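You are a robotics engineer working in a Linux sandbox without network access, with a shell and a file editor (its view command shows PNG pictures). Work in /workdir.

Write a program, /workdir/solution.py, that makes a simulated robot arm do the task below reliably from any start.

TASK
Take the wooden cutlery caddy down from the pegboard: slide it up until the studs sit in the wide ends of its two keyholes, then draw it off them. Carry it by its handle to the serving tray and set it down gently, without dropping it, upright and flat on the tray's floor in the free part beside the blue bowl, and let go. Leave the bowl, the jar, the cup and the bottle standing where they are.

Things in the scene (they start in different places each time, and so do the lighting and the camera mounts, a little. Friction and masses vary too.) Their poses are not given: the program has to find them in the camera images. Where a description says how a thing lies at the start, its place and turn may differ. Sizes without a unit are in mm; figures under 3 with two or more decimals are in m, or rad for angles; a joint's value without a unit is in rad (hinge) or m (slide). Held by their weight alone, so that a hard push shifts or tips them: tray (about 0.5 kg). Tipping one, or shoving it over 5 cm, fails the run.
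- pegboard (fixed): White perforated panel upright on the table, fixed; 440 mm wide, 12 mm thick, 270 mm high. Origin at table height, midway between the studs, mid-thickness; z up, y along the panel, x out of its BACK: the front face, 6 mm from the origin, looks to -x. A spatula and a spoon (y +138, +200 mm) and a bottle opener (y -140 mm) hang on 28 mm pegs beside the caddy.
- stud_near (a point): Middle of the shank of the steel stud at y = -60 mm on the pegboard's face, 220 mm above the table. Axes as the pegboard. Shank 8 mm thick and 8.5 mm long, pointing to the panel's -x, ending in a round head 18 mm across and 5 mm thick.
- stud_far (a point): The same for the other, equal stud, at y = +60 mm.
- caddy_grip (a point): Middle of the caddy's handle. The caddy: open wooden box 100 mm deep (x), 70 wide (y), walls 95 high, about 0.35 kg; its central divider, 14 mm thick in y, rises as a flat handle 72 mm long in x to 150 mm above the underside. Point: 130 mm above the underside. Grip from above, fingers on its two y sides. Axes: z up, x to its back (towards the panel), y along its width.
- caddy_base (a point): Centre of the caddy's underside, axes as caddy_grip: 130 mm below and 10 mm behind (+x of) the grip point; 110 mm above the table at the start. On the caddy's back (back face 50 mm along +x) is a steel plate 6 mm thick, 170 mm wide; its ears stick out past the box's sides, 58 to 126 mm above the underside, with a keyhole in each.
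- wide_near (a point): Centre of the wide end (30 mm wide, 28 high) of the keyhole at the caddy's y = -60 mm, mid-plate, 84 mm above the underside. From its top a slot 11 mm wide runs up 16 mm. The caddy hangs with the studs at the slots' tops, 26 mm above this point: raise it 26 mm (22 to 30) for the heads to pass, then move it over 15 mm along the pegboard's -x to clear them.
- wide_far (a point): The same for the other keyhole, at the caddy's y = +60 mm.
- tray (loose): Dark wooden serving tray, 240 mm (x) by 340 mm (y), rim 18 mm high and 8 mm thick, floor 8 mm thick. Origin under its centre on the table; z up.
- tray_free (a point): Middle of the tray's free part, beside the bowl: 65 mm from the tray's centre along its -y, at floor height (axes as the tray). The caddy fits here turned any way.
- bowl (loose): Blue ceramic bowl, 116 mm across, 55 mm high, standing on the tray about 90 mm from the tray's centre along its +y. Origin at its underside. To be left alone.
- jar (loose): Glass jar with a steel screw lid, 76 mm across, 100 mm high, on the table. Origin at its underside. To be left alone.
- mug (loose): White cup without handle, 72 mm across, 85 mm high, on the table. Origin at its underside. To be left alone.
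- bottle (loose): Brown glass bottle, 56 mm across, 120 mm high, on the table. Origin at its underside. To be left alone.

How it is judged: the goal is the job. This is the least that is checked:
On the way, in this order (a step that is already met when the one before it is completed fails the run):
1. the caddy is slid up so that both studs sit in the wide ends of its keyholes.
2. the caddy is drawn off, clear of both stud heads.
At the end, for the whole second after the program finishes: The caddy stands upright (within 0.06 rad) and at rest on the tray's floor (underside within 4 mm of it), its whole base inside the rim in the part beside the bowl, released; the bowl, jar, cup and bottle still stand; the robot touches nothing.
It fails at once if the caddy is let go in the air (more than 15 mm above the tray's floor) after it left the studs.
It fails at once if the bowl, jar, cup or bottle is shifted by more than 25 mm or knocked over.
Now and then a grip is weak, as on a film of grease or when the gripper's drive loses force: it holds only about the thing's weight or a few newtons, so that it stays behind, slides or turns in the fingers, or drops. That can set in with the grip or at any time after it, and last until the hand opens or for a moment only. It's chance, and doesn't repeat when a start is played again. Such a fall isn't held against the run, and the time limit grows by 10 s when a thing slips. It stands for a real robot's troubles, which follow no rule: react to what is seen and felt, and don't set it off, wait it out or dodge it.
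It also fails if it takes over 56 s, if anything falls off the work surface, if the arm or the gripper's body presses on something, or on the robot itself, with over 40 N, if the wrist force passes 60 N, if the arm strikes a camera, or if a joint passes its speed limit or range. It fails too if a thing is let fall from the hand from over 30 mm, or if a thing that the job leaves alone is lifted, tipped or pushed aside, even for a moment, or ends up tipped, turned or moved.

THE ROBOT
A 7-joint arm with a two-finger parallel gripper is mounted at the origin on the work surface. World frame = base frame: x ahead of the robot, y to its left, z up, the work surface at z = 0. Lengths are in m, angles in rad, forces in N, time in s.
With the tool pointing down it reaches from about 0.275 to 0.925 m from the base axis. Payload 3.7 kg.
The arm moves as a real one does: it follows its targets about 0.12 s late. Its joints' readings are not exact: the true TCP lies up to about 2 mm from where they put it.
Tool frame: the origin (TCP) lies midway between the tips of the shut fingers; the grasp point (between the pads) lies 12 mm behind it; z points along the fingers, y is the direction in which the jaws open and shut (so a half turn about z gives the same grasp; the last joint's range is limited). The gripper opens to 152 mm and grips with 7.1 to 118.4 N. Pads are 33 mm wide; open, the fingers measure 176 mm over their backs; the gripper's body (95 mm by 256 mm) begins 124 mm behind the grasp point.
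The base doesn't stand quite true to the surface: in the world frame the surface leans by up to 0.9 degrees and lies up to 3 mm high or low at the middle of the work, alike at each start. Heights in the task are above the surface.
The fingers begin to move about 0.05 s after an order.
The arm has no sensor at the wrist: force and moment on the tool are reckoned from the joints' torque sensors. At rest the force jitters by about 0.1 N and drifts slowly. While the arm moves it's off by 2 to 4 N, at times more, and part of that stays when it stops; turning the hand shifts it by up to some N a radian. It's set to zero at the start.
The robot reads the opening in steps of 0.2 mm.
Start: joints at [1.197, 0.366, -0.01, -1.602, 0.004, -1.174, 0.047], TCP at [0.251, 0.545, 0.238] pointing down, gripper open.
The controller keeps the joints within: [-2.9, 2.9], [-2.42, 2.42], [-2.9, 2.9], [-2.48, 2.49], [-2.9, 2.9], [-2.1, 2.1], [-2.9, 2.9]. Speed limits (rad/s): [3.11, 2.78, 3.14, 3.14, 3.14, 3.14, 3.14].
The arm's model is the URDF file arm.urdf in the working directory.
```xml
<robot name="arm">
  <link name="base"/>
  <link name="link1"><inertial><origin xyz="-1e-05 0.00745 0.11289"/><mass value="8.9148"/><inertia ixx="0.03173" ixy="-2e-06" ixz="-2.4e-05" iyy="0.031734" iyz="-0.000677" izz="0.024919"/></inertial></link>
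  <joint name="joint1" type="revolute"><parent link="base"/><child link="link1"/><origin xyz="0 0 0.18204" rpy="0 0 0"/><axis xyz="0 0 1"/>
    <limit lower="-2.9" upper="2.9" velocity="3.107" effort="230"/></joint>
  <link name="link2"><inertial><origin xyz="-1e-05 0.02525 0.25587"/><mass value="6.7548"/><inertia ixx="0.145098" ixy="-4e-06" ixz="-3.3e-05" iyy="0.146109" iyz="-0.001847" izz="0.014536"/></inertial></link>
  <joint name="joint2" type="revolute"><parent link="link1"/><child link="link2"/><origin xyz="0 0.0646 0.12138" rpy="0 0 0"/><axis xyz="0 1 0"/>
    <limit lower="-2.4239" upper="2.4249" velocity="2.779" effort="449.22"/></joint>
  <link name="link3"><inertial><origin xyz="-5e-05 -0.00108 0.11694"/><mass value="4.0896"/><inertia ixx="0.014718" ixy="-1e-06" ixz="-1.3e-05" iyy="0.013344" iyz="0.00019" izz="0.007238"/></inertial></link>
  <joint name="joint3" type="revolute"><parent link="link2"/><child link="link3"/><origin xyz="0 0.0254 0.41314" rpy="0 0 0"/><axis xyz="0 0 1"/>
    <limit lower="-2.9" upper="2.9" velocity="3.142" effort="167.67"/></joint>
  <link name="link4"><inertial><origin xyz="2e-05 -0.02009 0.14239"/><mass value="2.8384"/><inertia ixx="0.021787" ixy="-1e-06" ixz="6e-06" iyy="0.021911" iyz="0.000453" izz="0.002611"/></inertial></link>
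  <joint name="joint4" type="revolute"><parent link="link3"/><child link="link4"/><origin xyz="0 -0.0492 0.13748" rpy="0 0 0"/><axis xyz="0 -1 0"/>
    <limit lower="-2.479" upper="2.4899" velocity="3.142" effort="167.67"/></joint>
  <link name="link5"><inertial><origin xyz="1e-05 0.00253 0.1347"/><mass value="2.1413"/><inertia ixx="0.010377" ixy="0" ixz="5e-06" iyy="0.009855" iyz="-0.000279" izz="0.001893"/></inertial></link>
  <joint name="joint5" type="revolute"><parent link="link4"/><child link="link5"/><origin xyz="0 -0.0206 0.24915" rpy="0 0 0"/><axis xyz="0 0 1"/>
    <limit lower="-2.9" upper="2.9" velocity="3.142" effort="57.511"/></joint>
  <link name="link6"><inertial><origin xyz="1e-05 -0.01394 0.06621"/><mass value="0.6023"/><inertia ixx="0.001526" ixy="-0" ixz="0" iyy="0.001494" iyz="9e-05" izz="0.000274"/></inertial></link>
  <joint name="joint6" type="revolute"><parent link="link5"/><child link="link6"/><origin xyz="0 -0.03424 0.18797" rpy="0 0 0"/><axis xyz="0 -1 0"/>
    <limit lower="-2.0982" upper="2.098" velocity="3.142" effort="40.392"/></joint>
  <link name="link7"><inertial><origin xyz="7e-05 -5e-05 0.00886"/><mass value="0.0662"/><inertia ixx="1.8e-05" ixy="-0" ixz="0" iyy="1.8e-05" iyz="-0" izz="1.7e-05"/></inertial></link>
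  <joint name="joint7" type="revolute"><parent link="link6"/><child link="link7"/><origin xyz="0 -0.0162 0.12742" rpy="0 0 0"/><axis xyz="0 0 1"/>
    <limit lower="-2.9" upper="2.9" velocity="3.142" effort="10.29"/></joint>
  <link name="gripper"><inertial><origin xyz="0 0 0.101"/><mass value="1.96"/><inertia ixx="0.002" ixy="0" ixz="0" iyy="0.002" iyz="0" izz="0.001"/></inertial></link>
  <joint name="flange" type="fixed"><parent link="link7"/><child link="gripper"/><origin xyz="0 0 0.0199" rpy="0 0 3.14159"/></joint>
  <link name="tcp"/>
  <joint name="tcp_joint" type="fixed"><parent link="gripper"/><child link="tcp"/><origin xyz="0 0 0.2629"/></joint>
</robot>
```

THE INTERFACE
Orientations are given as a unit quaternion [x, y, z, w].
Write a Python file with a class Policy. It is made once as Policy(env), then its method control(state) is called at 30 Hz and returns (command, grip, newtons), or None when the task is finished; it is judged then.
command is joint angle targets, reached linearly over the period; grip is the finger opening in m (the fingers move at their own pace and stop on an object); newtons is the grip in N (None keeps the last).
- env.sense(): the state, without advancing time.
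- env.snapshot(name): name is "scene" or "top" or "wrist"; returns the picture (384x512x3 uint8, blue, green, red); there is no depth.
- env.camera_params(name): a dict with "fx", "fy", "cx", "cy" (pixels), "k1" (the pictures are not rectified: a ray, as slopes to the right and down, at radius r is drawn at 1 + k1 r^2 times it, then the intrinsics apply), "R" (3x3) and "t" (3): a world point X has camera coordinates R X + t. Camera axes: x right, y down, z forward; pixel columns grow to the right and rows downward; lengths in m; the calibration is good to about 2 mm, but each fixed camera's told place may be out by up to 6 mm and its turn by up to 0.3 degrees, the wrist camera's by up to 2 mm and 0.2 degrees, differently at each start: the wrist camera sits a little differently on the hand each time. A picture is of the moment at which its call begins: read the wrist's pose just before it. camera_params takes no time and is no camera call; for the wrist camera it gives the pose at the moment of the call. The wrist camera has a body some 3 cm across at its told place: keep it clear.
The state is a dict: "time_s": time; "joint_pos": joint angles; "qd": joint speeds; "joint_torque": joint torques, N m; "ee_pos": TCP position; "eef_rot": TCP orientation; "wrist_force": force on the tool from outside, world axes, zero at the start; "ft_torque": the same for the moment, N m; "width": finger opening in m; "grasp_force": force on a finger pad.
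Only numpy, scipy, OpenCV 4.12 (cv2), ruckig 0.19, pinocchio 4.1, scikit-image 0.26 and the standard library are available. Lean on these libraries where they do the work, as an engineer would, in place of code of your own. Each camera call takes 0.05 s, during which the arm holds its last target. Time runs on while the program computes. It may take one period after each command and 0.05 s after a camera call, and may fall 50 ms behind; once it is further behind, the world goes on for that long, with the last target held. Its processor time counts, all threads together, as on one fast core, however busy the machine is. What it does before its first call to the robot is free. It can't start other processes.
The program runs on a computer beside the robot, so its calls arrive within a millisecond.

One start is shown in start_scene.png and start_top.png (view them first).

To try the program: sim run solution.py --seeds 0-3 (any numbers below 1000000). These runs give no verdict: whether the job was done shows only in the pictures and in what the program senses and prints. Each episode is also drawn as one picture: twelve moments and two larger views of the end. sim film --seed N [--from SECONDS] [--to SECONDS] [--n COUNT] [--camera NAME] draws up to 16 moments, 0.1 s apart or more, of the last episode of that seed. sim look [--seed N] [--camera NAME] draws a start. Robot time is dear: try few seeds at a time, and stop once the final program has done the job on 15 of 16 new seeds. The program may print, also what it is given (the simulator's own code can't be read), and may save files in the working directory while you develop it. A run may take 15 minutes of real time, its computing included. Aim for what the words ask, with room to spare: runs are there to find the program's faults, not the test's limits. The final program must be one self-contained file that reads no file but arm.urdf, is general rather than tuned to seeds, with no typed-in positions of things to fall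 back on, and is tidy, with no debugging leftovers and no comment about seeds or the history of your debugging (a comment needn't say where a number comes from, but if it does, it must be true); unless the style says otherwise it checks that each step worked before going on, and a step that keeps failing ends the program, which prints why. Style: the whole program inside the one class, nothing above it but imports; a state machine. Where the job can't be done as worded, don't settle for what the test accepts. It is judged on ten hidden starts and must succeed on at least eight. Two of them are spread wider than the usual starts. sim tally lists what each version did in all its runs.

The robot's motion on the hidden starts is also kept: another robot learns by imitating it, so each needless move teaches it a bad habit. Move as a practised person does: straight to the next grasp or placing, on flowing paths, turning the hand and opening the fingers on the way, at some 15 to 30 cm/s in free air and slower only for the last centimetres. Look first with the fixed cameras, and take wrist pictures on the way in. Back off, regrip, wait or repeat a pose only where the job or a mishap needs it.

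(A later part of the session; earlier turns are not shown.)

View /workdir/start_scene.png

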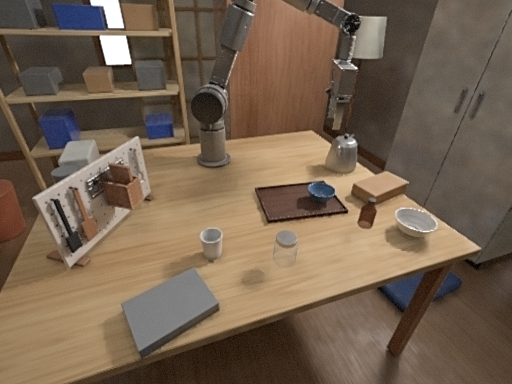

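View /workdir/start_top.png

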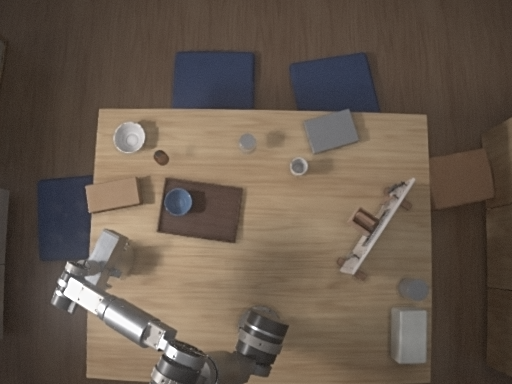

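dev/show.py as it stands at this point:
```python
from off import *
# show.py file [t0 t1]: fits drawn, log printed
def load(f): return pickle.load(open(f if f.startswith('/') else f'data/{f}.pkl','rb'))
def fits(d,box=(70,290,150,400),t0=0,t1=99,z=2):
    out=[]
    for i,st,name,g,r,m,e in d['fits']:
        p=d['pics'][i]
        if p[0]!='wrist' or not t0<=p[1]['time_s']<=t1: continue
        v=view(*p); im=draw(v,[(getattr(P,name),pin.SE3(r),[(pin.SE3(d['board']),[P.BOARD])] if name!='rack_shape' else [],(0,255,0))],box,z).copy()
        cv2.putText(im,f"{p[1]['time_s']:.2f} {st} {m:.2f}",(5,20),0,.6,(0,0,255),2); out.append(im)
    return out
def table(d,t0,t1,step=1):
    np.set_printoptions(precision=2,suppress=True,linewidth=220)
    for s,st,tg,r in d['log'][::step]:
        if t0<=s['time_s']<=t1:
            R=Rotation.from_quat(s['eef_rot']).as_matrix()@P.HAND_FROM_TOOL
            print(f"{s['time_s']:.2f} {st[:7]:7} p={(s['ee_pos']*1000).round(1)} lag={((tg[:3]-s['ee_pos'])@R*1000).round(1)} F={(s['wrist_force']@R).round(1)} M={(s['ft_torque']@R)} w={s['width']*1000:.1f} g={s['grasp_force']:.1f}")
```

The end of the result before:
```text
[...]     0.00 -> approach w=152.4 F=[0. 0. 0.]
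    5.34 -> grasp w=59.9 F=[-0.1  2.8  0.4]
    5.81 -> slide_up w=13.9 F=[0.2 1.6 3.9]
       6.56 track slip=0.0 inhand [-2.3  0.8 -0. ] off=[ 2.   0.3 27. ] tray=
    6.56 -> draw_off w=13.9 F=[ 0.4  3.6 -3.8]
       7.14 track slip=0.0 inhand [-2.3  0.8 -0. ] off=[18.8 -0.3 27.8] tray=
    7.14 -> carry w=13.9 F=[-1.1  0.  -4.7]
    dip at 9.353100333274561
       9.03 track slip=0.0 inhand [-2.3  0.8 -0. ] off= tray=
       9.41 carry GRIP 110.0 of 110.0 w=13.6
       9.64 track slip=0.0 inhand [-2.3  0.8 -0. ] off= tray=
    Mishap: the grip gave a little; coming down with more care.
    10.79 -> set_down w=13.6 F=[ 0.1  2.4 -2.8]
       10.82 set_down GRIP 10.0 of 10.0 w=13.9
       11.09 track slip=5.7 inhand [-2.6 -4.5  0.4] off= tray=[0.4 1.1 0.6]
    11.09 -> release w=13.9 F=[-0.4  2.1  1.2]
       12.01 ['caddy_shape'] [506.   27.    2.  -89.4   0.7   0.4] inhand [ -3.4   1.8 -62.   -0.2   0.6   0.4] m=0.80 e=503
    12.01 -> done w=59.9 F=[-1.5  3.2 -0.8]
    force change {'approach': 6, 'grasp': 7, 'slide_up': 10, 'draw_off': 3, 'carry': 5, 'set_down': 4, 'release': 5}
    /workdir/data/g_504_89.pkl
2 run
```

```bash
cd /workdir && OMP_NUM_THREADS=1 python3 -c "
import sys; sys.path.insert(0,'dev')
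from show import *
table(load('g_504_89'),9.3,11.2); print(); table(load('g_590_165'),10.1,11.1)"; sim tally | tail -2
```

```text
9.31 carry   p=[506.7  30.4 183.6] lag=[  5.   -3.9 -36.8] F=[-2.9 -0.7 -1.5] M=[-0.11  0.02 -0.14] w=13.9 g=25.0
9.34 carry   p=[506.6  30.2 176. ] lag=[  5.5  -3.3 -34.9] F=[-0.9 -0.3 -2.1] M=[-0.1  -0.34 -0.13] w=13.9 g=25.0
9.38 carry   p=[506.6  30.3 168.5] lag=[  5.7  -3.  -32.4] F=[-3.5 -0.6 -2.1] M=[-0.12 -0.12 -0.19] w=13.9 g=25.0
9.41 carry   p=[506.7  30.4 161.3] lag=[  5.8  -3.  -28.9] F=[-1.4 -1.3 -3. ] M=[-0.03 -0.33 -0.27] w=13.6 g=110.0
9.44 carry   p=[506.8  30.6 154.6] lag=[  6.   -3.  -24.9] F=[-3.3 -1.1 -3.7] M=[-0.01 -0.03 -0.28] w=13.6 g=110.0
9.47 carry   p=[506.9  30.6 148.5] lag=[  6.   -3.2 -20.8] F=[-2.7 -0.3 -4.2] M=[-0.01 -0.16 -0.22] w=13.6 g=110.0
9.51 carry   p=[506.9  30.7 143.2] lag=[  6.   -3.1 -16.7] F=[-2.3 -0.3 -4.8] M=[ 0.03 -0.06 -0.2 ] w=13.6 g=110.0
9.54 carry   p=[506.9  30.7 138.8] lag=[  6.   -3.1 -13.1] F=[-3.1  0.1 -3.8] M=[-0.02 -0.18 -0.21] w=13.6 g=110.0
9.57 carry   p=[506.7  30.7 135.1] lag=[ 6.  -3.  -9.7] F=[-2.5 -0.5 -3.2] M=[-0.03 -0.24 -0.25] w=13.6 g=110.0
9.61 carry   p=[506.4  30.5 132.2] lag=[ 5.8 -2.7 -6.9] F=[-2.4 -0.6 -4.1] M=[ 0.02 -0.02 -0.2 ] w=13.6 g=110.0
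9.64 carry   p=[506.1  30.1 130.1] lag=[ 5.4 -2.3 -4.7] F=[-3.3 -0.7 -3.5] M=[-0.05 -0.18 -0.24] w=13.6 g=110.0
9.72 carry   p=[505.3  28.7 127.6] lag=[ 4.1 -1.5 -1.9] F=[-3.  -1.  -2.5] M=[-0.1  -0.2  -0.26] w=13.6 g=110.0
9.76 carry   p=[505.2  28.2 127.2] lag=[ 3.7 -1.3 -0.9] F=[-2.8 -0.8 -1.6] M=[-0.09 -0.25 -0.23] w=13.6 g=110.0
9.79 carry   p=[505.1  27.6 127. ] lag=[ 3.3 -1.2  0.3] F=[-3.  -0.2 -2.1] M=[-0.07 -0.22 -0.2 ] w=13.6 g=110.0
9.82 carry   p=[505.   27.1 126.8] lag=[ 3.  -1.   1.9] F=[-3.3 -0.  -2.3] M=[-0.04 -0.21 -0.2 ] w=13.6 g=110.0
9.86 carry   p=[504.8  26.6 126.8] lag=[ 2.7 -0.9  3.4] F=[-3.5 -0.3 -2.4] M=[-0.16 -0.22 -0.16] w=13.6 g=110.0
9.89 carry   p=[504.9  26.1 126.8] lag=[ 2.5 -0.9  4.9] F=[-3.9  0.  -1.9] M=[ 0.02 -0.2  -0.27] w=13.6 g=110.0
9.93 carry   p=[504.9  25.6 126.8] lag=[ 2.3 -0.8  6.1] F=[-3.8 -0.5 -2.5] M=[-0.09 -0.18 -0.25] w=13.6 g=110.0
9.96 carry   p=[505.   25.1 126.8] lag=[ 2.4 -0.8  6.7] F=[-4.3 -0.1 -2.2] M=[-0.01 -0.16 -0.27] w=13.6 g=110.0
9.99 carry   p=[504.6  24.6 126.8] lag=[ 2.2 -0.4  5.7] F=[-4.8  1.4 -2.3] M=[ 0.23 -0.16 -0.26] w=13.6 g=110.0
10.03 carry   p=[503.5  24.  126.8] lag=[1.7 0.8 4.4] F=[-4.3  0.  -3.8] M=[-0.03 -0.1  -0.22] w=13.6 g=110.0
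10.06 carry   p=[502.4  23.4 127.1] lag=[1.2 1.8 2.8] F=[-3.7  0.1 -2.7] M=[-0.14 -0.14 -0.12] w=13.6 g=110.0
10.09 carry   p=[502.   22.9 127.3] lag=[0.8 2.3 1.3] F=[-3.8 -0.4 -3. ] M=[-0.16 -0.12 -0.16] w=13.6 g=110.0
10.12 carry   p=[502.1  22.5 127.4] lag=[0.4 2.2 0.1] F=[-4.   0.8 -3.3] M=[ 0.13 -0.03 -0.18] w=13.6 g=110.0
10.16 carry   p=[502.   22.2 127.4] lag=[ 0.2  2.2 -0.7] F=[-3.9  0.1 -4.3] M=[ 0.02 -0.01 -0.19] w=13.6 g=110.0
10.19 carry   p=[502.1  22.  127.4] lag=[-0.   2.2 -1.2] F=[-3.8  0.9 -3.5] M=[ 0.07 -0.03 -0.14] w=13.6 g=110.0
10.22 carry   p=[502.1  21.8 127.4] lag=[-0.2  2.2 -1.4] F=[-4.2  0.3 -4. ] M=[-0.01 -0.03 -0.19] w=13.6 g=110.0
10.26 carry   p=[502.2  21.7 127.4] lag=[-0.3  2.1 -1.7] F=[-4.1 -0.2 -3.3] M=[-0.11 -0.08 -0.19] w=13.6 g=110.0
10.29 carry   p=[502.6  21.7 127.4] lag=[-0.3  1.7 -2. ] F=[-3.9 -0.3 -3.2] M=[-0.06 -0.1  -0.22] w=13.6 g=110.0
10.32 carry   p=[503.4  21.8 127.4] lag=[-0.3  0.9 -2.3] F=[-3.5 -0.6 -3.3] M=[ 0.04 -0.04 -0.28] w=13.6 g=110.0
10.36 carry   p=[504.2  21.8 127.4] lag=[-0.2  0.1 -2.5] F=[-3.7 -0.1 -3.5] M=[ 0.08 -0.02 -0.24] w=13.6 g=110.0
10.39 carry   p=[504.9  21.9 127.4] lag=[-0.1 -0.6 -2.8] F=[-3.5 -0.3 -3.5] M=[ 0.06 -0.02 -0.25] w=13.6 g=110.0
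10.43 carry   p=[505.4  22.  127.4] lag=[-0.1 -1.1 -3. ] F=[-3.5 -0.6 -3.3] M=[ 0.03 -0.05 -0.28] w=13.6 g=110.0
10.46 carry   p=[505.8  22.  127.4] lag=[-0.  -1.5 -3.3] F=[-2.7 -1.  -3.4] M=[ 0.03 -0.04 -0.27] w=13.6 g=110.0
10.49 carry   p=[506.2  22.  127.4] lag=[ 0.  -1.9 -3.6] F=[-2.7 -1.1 -3.3] M=[ 0.03 -0.03 -0.27] w=13.6 g=110.0
10.53 carry   p=[506.5  22.1 127.4] lag=[ 0.  -2.2 -3.8] F=[-2.7  0.1 -3.2] M=[ 0.2   0.01 -0.25] w=13.6 g=110.0
10.56 carry   p=[506.4  22.1 127.1] lag=[ 0.  -2.1 -3.8] F=[-2.6 -0.4 -3.9] M=[ 0.11  0.05 -0.23] w=13.6 g=110.0
10.59 carry   p=[506.   22.  126.8] lag=[-0.  -1.8 -3.8] F=[-2.9 -0.7 -3.9] M=[ 0.03  0.02 -0.23] w=13.6 g=110.0
10.62 carry   p=[505.8  22.  126.6] lag=[-0.  -1.5 -3.8] F=[-2.8 -0.6 -4. ] M=[ 0.01  0.03 -0.2 ] w=13.6 g=110.0
10.66 carry   p=[505.6  22.  126.3] lag=[-0.  -1.3 -3.8] F=[-2.9 -0.9 -4.1] M=[ 0.01  0.04 -0.24] w=13.6 g=110.0
10.69 carry   p=[505.5  21.9 126.2] lag=[-0.1 -1.2 -3.9] F=[-2.8 -0.4 -4.1] M=[ 0.02  0.04 -0.2 ] w=13.6 g=110.0
10.72 carry   p=[505.5  21.9 126. ] lag=[-0.  -1.2 -4. ] F=[-2.7 -0.3 -3.4] M=[ 0.    0.02 -0.16] w=13.6 g=110.0
10.76 carry   p=[505.5  21.9 125.7] lag=[-0.  -1.2 -3.9] F=[-2.4 -0.2 -3.4] M=[ 0.02  0.02 -0.15] w=13.6 g=110.0
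10.79 set_dow p=[505.4  21.9 125.2] lag=[-0.1 -1.1 -3.7] F=[-2.4  0.2 -2.8] M=[ 0.02 -0.06 -0.14] w=13.6 g=110.0
10.82 set_dow p=[505.2  21.9 124.6] lag=[-0.1 -1.  -3.4] F=[-1.7 -0.2 -2.4] M=[-0.13 -0.2  -0.13] w=13.9 g=10.0
10.86 set_dow p=[505.1  21.9 123.9] lag=[-0.1 -0.8 -3. ] F=[-2.1 -0.3 -2.6] M=[-0.04 -0.05 -0.15] w=13.9 g=10.0
10.89 set_dow p=[504.9  21.9 123.3] lag=[-0.1 -0.6 -2.7] F=[-1.9  0.2 -2.5] M=[-0.03 -0.08 -0.07] w=13.9 g=10.0
10.93 set_dow p=[504.8  21.9 122.7] lag=[-0.1 -0.5 -2.3] F=[-1.6 -0.4 -2.5] M=[-0.02 -0.15 -0.14] w=13.9 g=10.0
10.96 set_dow p=[504.7  21.8 122.2] lag=[-0.1 -0.4 -2. ] F=[-1.7 -0.2 -2.7] M=[-0.05 -0.12 -0.09] w=13.9 g=10.0
10.99 set_dow p=[504.6  21.8 121.7] lag=[-0.1 -0.3 -1.8] F=[-1.8 -0.3 -2.6] M=[-0.04 -0.12 -0.15] w=13.9 g=10.0
11.03 set_dow p=[504.5  21.8 121.3] lag=[-0.2 -0.2 -1.7] F=[-2.  -0.3 -0.1] M=[-0.07 -0.15 -0.12] w=13.9 g=10.0
11.06 set_dow p=[504.5  21.8 120.9] lag=[0. 0. 0.] F=[-2.1 -0.1  1. ] M=[ 0.02 -0.18 -0.15] w=13.9 g=10.0
11.09 release p=[504.6  21.8 120.6] lag=[ 0.  -0.1  0.3] F=[-2.1 -0.3  1.2] M=[-0.05 -0.17 -0.14] w=13.9 g=10.0
11.18 release p=[504.6  21.8 120.5] lag=[ 0.  -0.1  0.4] F=[-2.1 -0.8  1.8] M=[-0.09 -0.17 -0.17] w=13.9 g=25.0

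10.12 carry   p=[614.  102.2 153.8] lag=[ -3.   -7.2 -23.7] F=[ 2.  -2.  -4.7] M=[-0.1   0.01  0.1 ] w=13.6 g=110.0
10.15 carry   p=[612.2 102.6 147.9] lag=[ -2.3  -5.5 -21. ] F=[ 2.6 -2.1 -3.8] M=[-0.11  0.07  0.08] w=13.6 g=110.0
10.18 carry   p=[610.7 102.9 142.7] lag=[ -1.7  -4.1 -18.4] F=[ 2.4 -2.6 -4.6] M=[-0.21  0.01  0.09] w=13.6 g=110.0
10.22 carry   p=[609.7 103.  138.2] lag=[ -1.3  -3.1 -15.7] F=[ 1.6 -3.3 -3.9] M=[-0.22  0.05  0.17] w=13.6 g=110.0
10.25 set_dow p=[609.  103.2 134.2] lag=[ -1.   -2.6 -13. ] F=[ 2.5 -3.  -3.1] M=[-0.15  0.08  0.16] w=13.6 g=110.0
10.28 set_dow p=[608.6 103.4 130.7] lag=[ -0.8  -2.2 -10.4] F=[ 2.8 -2.7 -3.7] M=[-0.12 -0.15  0.22] w=13.9 g=10.0
10.32 set_dow p=[608.3 103.4 127.7] lag=[-0.6 -1.9 -8. ] F=[ 2.4 -2.7 -4.7] M=[-0.19 -0.03  0.16] w=13.9 g=10.0
10.35 set_dow p=[608.  103.4 125.3] lag=[-0.5 -1.6 -5.9] F=[ 2.6 -2.5 -4.5] M=[-0.11 -0.04  0.11] w=13.9 g=10.0
10.38 set_dow p=[607.7 103.5 123.5] lag=[-0.4 -1.3 -4.3] F=[ 2.4 -2.1 -4.7] M=[-0.11 -0.09  0.12] w=13.9 g=10.0
10.42 set_dow p=[607.5 103.5 122.1] lag=[-0.4 -1.1 -3.2] F=[ 2.9 -2.1 -4.6] M=[-0.1  -0.08  0.09] w=13.9 g=10.0
10.45 set_dow p=[607.3 103.5 121.1] lag=[-0.3 -0.9 -2.5] F=[ 3.1 -1.9 -4.1] M=[-0.09 -0.12  0.09] w=13.9 g=10.0
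10.48 set_dow p=[607.2 103.5 120.5] lag=[-0.3 -0.9 -2.1] F=[ 2.9 -2.1 -3.4] M=[-0.09 -0.04  0.11] w=13.9 g=10.0
10.52 set_dow p=[607.2 103.5 120.1] lag=[-0.2 -0.8 -2. ] F=[ 3.1 -2.3 -3.6] M=[-0.1  -0.08  0.12] w=13.9 g=10.0
10.55 set_dow p=[607.2 103.6 119.8] lag=[-0.2 -0.8 -2. ] F=[ 3.2 -2.5 -3.6] M=[-0.13 -0.1   0.15] w=13.9 g=10.0
10.58 set_dow p=[607.2 103.6 119.5] lag=[-0.2 -0.8 -2. ] F=[ 3.3 -2.4 -3.5] M=[-0.11 -0.11  0.13] w=13.9 g=10.0
10.62 set_dow p=[607.2 103.7 119.3] lag=[-0.1 -0.8 -2. ] F=[ 3.3 -2.6 -3.6] M=[-0.11 -0.11  0.13] w=13.9 g=10.0
10.65 set_dow p=[607.1 103.6 119. ] lag=[-0.1 -0.8 -2. ] F=[ 3.1 -2.4 -3.6] M=[-0.12 -0.12  0.12] w=13.9 g=10.0
10.68 set_dow p=[607.  103.7 118.7] lag=[-0.1 -0.7 -2. ] F=[ 3.  -2.5 -3.4] M=[-0.1  -0.1   0.14] w=13.9 g=10.0
10.72 set_dow p=[606.9 103.6 118.4] lag=[-0.1 -0.6 -1.9] F=[ 3.  -2.1 -3.4] M=[-0.08 -0.07  0.11] w=13.9 g=10.0
10.75 set_dow p=[606.9 103.7 118.1] lag=[-0.  -0.5 -1.8] F=[ 2.8 -2.  -3.5] M=[-0.1  -0.07  0.1 ] w=13.9 g=10.0
10.78 set_dow p=[606.8 103.7 117.7] lag=[-0.  -0.4 -1.8] F=[ 2.4 -2.1 -3.3] M=[-0.09 -0.03  0.14] w=13.9 g=10.0
10.82 set_dow p=[606.7 103.7 117.4] lag=[-0.  -0.4 -1.7] F=[ 2.1 -1.9 -3.2] M=[-0.09 -0.03  0.11] w=13.9 g=10.0
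10.85 set_dow p=[606.7 103.7 117. ] lag=[ 0.  -0.3 -1.6] F=[ 2.6 -1.9 -3.3] M=[-0.08 -0.05  0.1 ] w=13.9 g=10.0
10.88 set_dow p=[606.6 103.7 116.6] lag=[ 0.  -0.3 -1.5] F=[ 2.6 -1.9 -3.2] M=[-0.07 -0.06  0.1 ] w=13.9 g=10.0
10.92 set_dow p=[606.5 103.7 116.3] lag=[ 0.  -0.2 -1.4] F=[ 2.6 -1.9 -3.3] M=[-0.1  -0.06  0.11] w=13.9 g=10.0
10.95 set_dow p=[606.5 103.6 116. ] lag=[ 0.  -0.2 -1.4] F=[ 2.6 -2.  -3.2] M=[-0.07 -0.05  0.12] w=13.9 g=10.0
10.98 set_dow p=[606.5 103.7 115.7] lag=[0. 0. 0.] F=[ 1.6 -3.   1.6] M=[-0.23  0.07  0.11] w=13.9 g=10.0
11.02 release p=[606.4 103.7 115.6] lag=[0.1 0.  0.1] F=[-0.2 -4.1  9.6] M=[-0.59  0.51  0.09] w=13.9 g=10.0
11.10 release p=[606.4 103.8 115.6] lag=[0.1 0.  0.1] F=[ 0.3 -4.   8.5] M=[-0.53  0.37  0.11] w=13.9 g=25.0
version 12, dev/logged.py: 2 runs, on seeds 31-32; peak wrist force 9 N, highest fall 0 mm, largest shift of a thing to be left alone 0 mm
The program as it stands hasn't run.
```

```bash
cd /workdir && sim run solution.py --seeds 100-103
```

```text
seed 100: ran (12.76 s, 0.29 s of it while the program computed)
  peaks (forces smoothed over 0.04 s; joint_speed as a share of its limit): {'wrist_N': 7.67, 'joint_speed': 0.2}
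seed 101: ran (12.96 s, 0.29 s of it while the program computed)
  peaks (forces smoothed over 0.04 s; joint_speed as a share of its limit): {'wrist_N': 5.84, 'joint_speed': 0.18}
seed 102: ran (12.2 s, 0.3 s of it while the program computed)
  peaks (forces smoothed over 0.04 s; joint_speed as a share of its limit): {'wrist_N': 9.21, 'joint_speed': 0.2}
seed 103: ran (11.79 s, 0.29 s of it while the program computed)
  peaks (forces smoothed over 0.04 s; joint_speed as a share of its limit): {'wrist_N': 21.33, 'joint_speed': 0.2}
seed 100 drawn, picture: /workdir/pics/film_59_100.png
seed 101 drawn, picture: /workdir/pics/film_59_101.png
seed 102 drawn, picture: /workdir/pics/film_59_102.png
seed 103 drawn, picture: /workdir/pics/film_59_103.png
4 run
```

View /workdir/pics/film_59_100.png

View /workdir/pics/film_59_103.png

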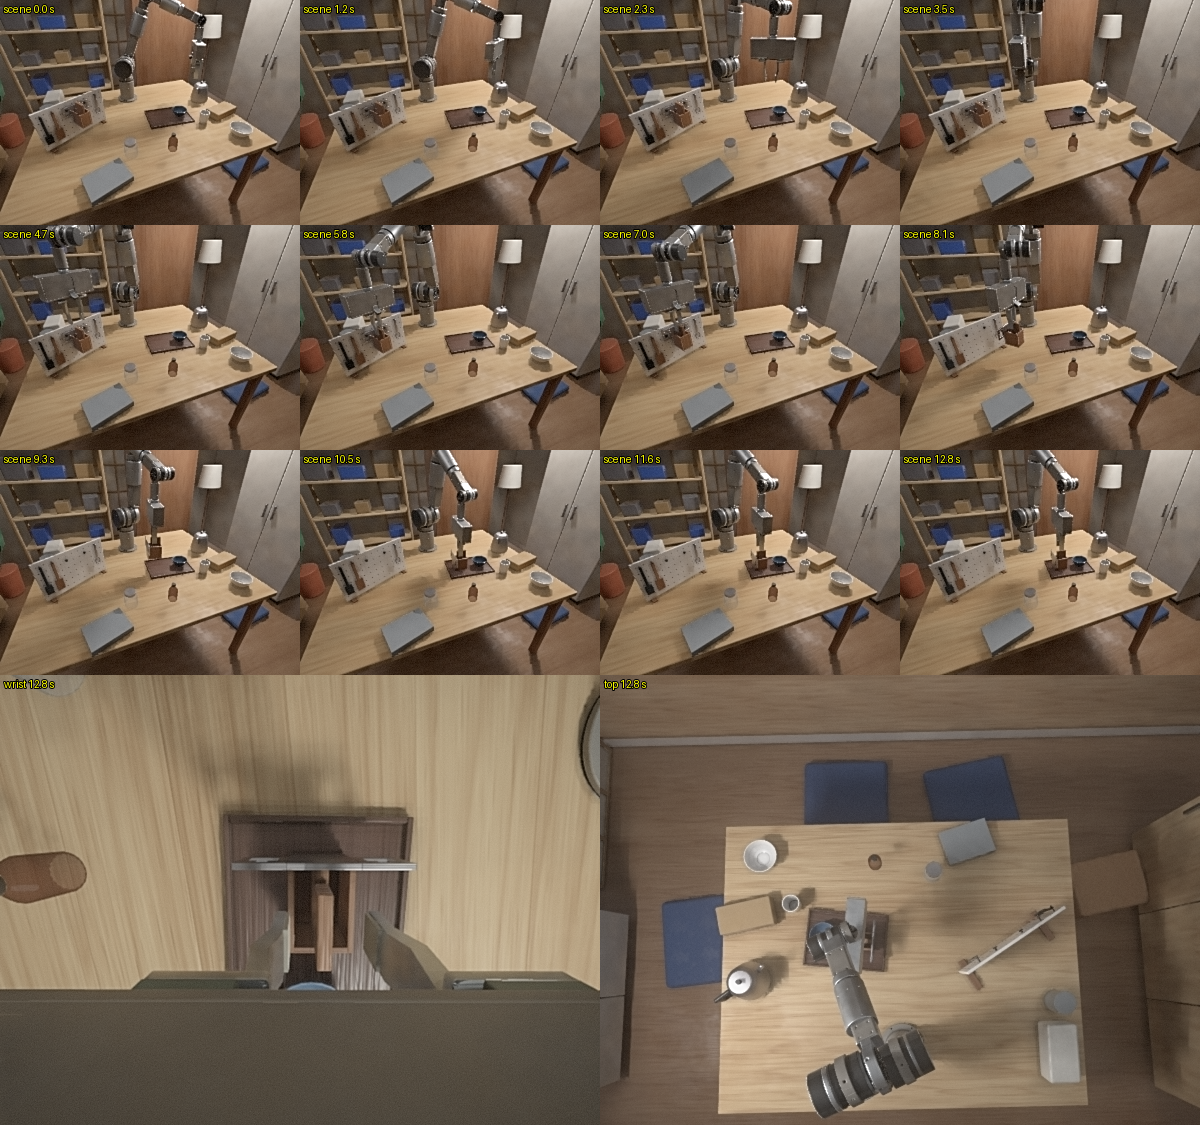

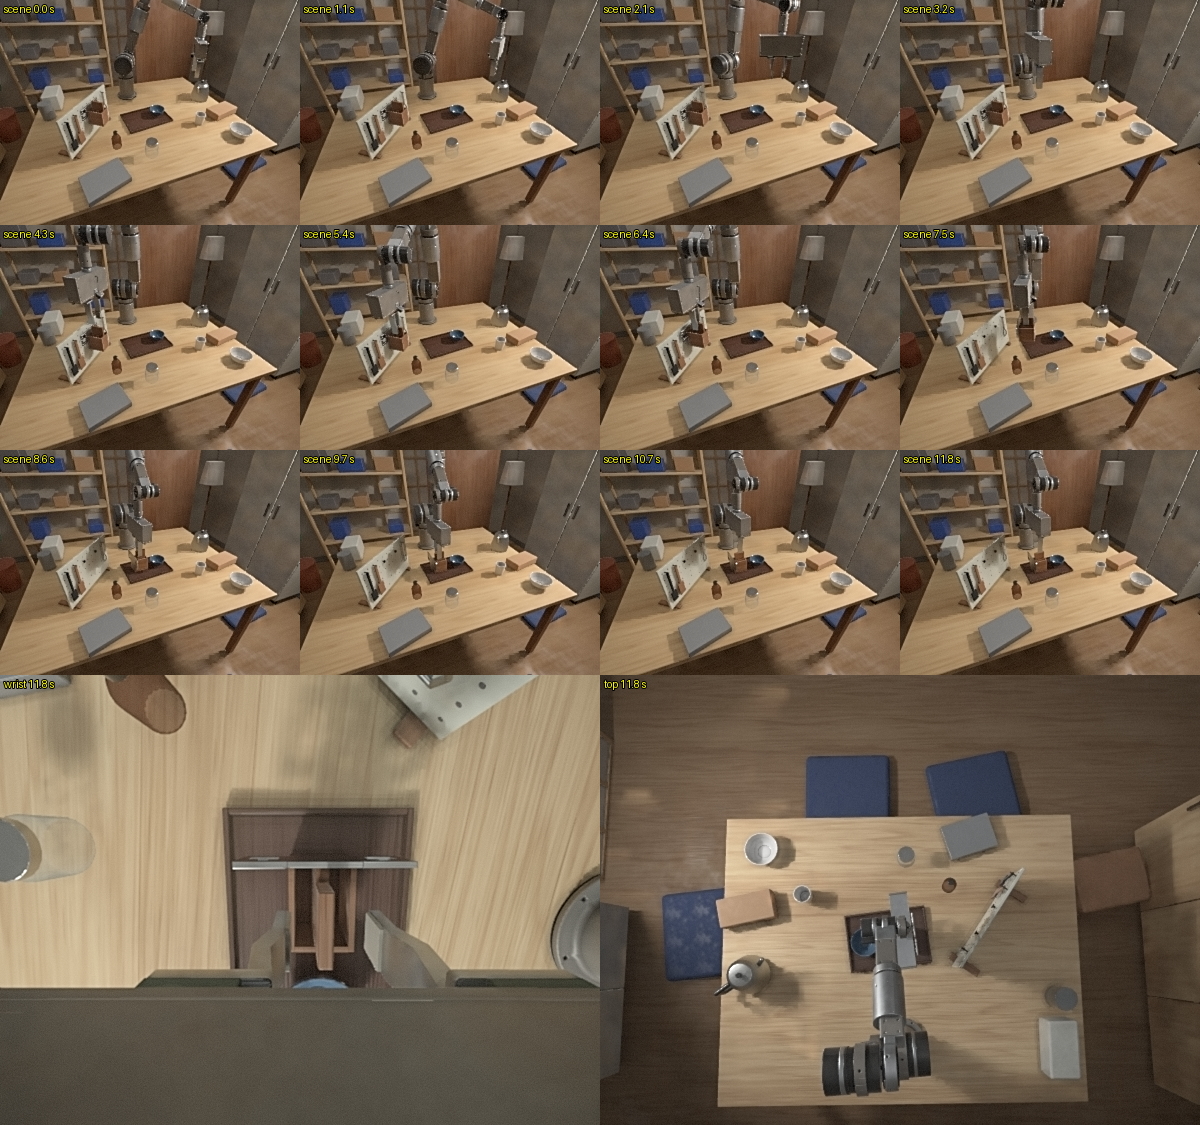

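```bash
cd /workdir && sim run solution.py --seeds 104-109
```

```text
seed 104: ran (12.92 s, 0.29 s of it while the program computed)
  peaks (forces smoothed over 0.04 s; joint_speed as a share of its limit): {'wrist_N': 6.46, 'joint_speed': 0.19}
seed 105: ran (12.03 s, 0.3 s of it while the program computed)
  peaks (forces smoothed over 0.04 s; joint_speed as a share of its limit): {'wrist_N': 7.18, 'joint_speed': 0.2}
seed 106: ran (12.41 s, 0.31 s of it while the program computed)
  peaks (forces smoothed over 0.04 s; joint_speed as a share of its limit): {'wrist_N': 10.23, 'joint_speed': 0.2}
seed 107: ran (12.07 s, 0.28 s of it while the program computed)
  peaks (forces smoothed over 0.04 s; joint_speed as a share of its limit): {'wrist_N': 15.76, 'joint_speed': 0.18}
seed 108: ran (12.71 s, 0.28 s of it while the program computed)
  peaks (forces smoothed over 0.04 s; joint_speed as a share of its limit): {'wrist_N': 16.8, 'joint_speed': 0.18}
seed 109: ran (17.93 s, 0.28 s of it while the program computed)
  peaks (forces smoothed over 0.04 s; joint_speed as a share of its limit): {'wrist_N': 12.96, 'joint_speed': 0.18}
  printed:
    Mishap: the caddy stuck or the grip gave way on the way up.
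seed 104 drawn, picture: /workdir/pics/film_65_104.png
seed 105 drawn, picture: /workdir/pics/film_65_105.png
seed 106 drawn, picture: /workdir/pics/film_65_106.png
seed 107 drawn, picture: /workdir/pics/film_65_107.png
seed 108 drawn, picture: /workdir/pics/film_65_108.png
seed 109 drawn, picture: /workdir/pics/film_65_109.png
6 run
```

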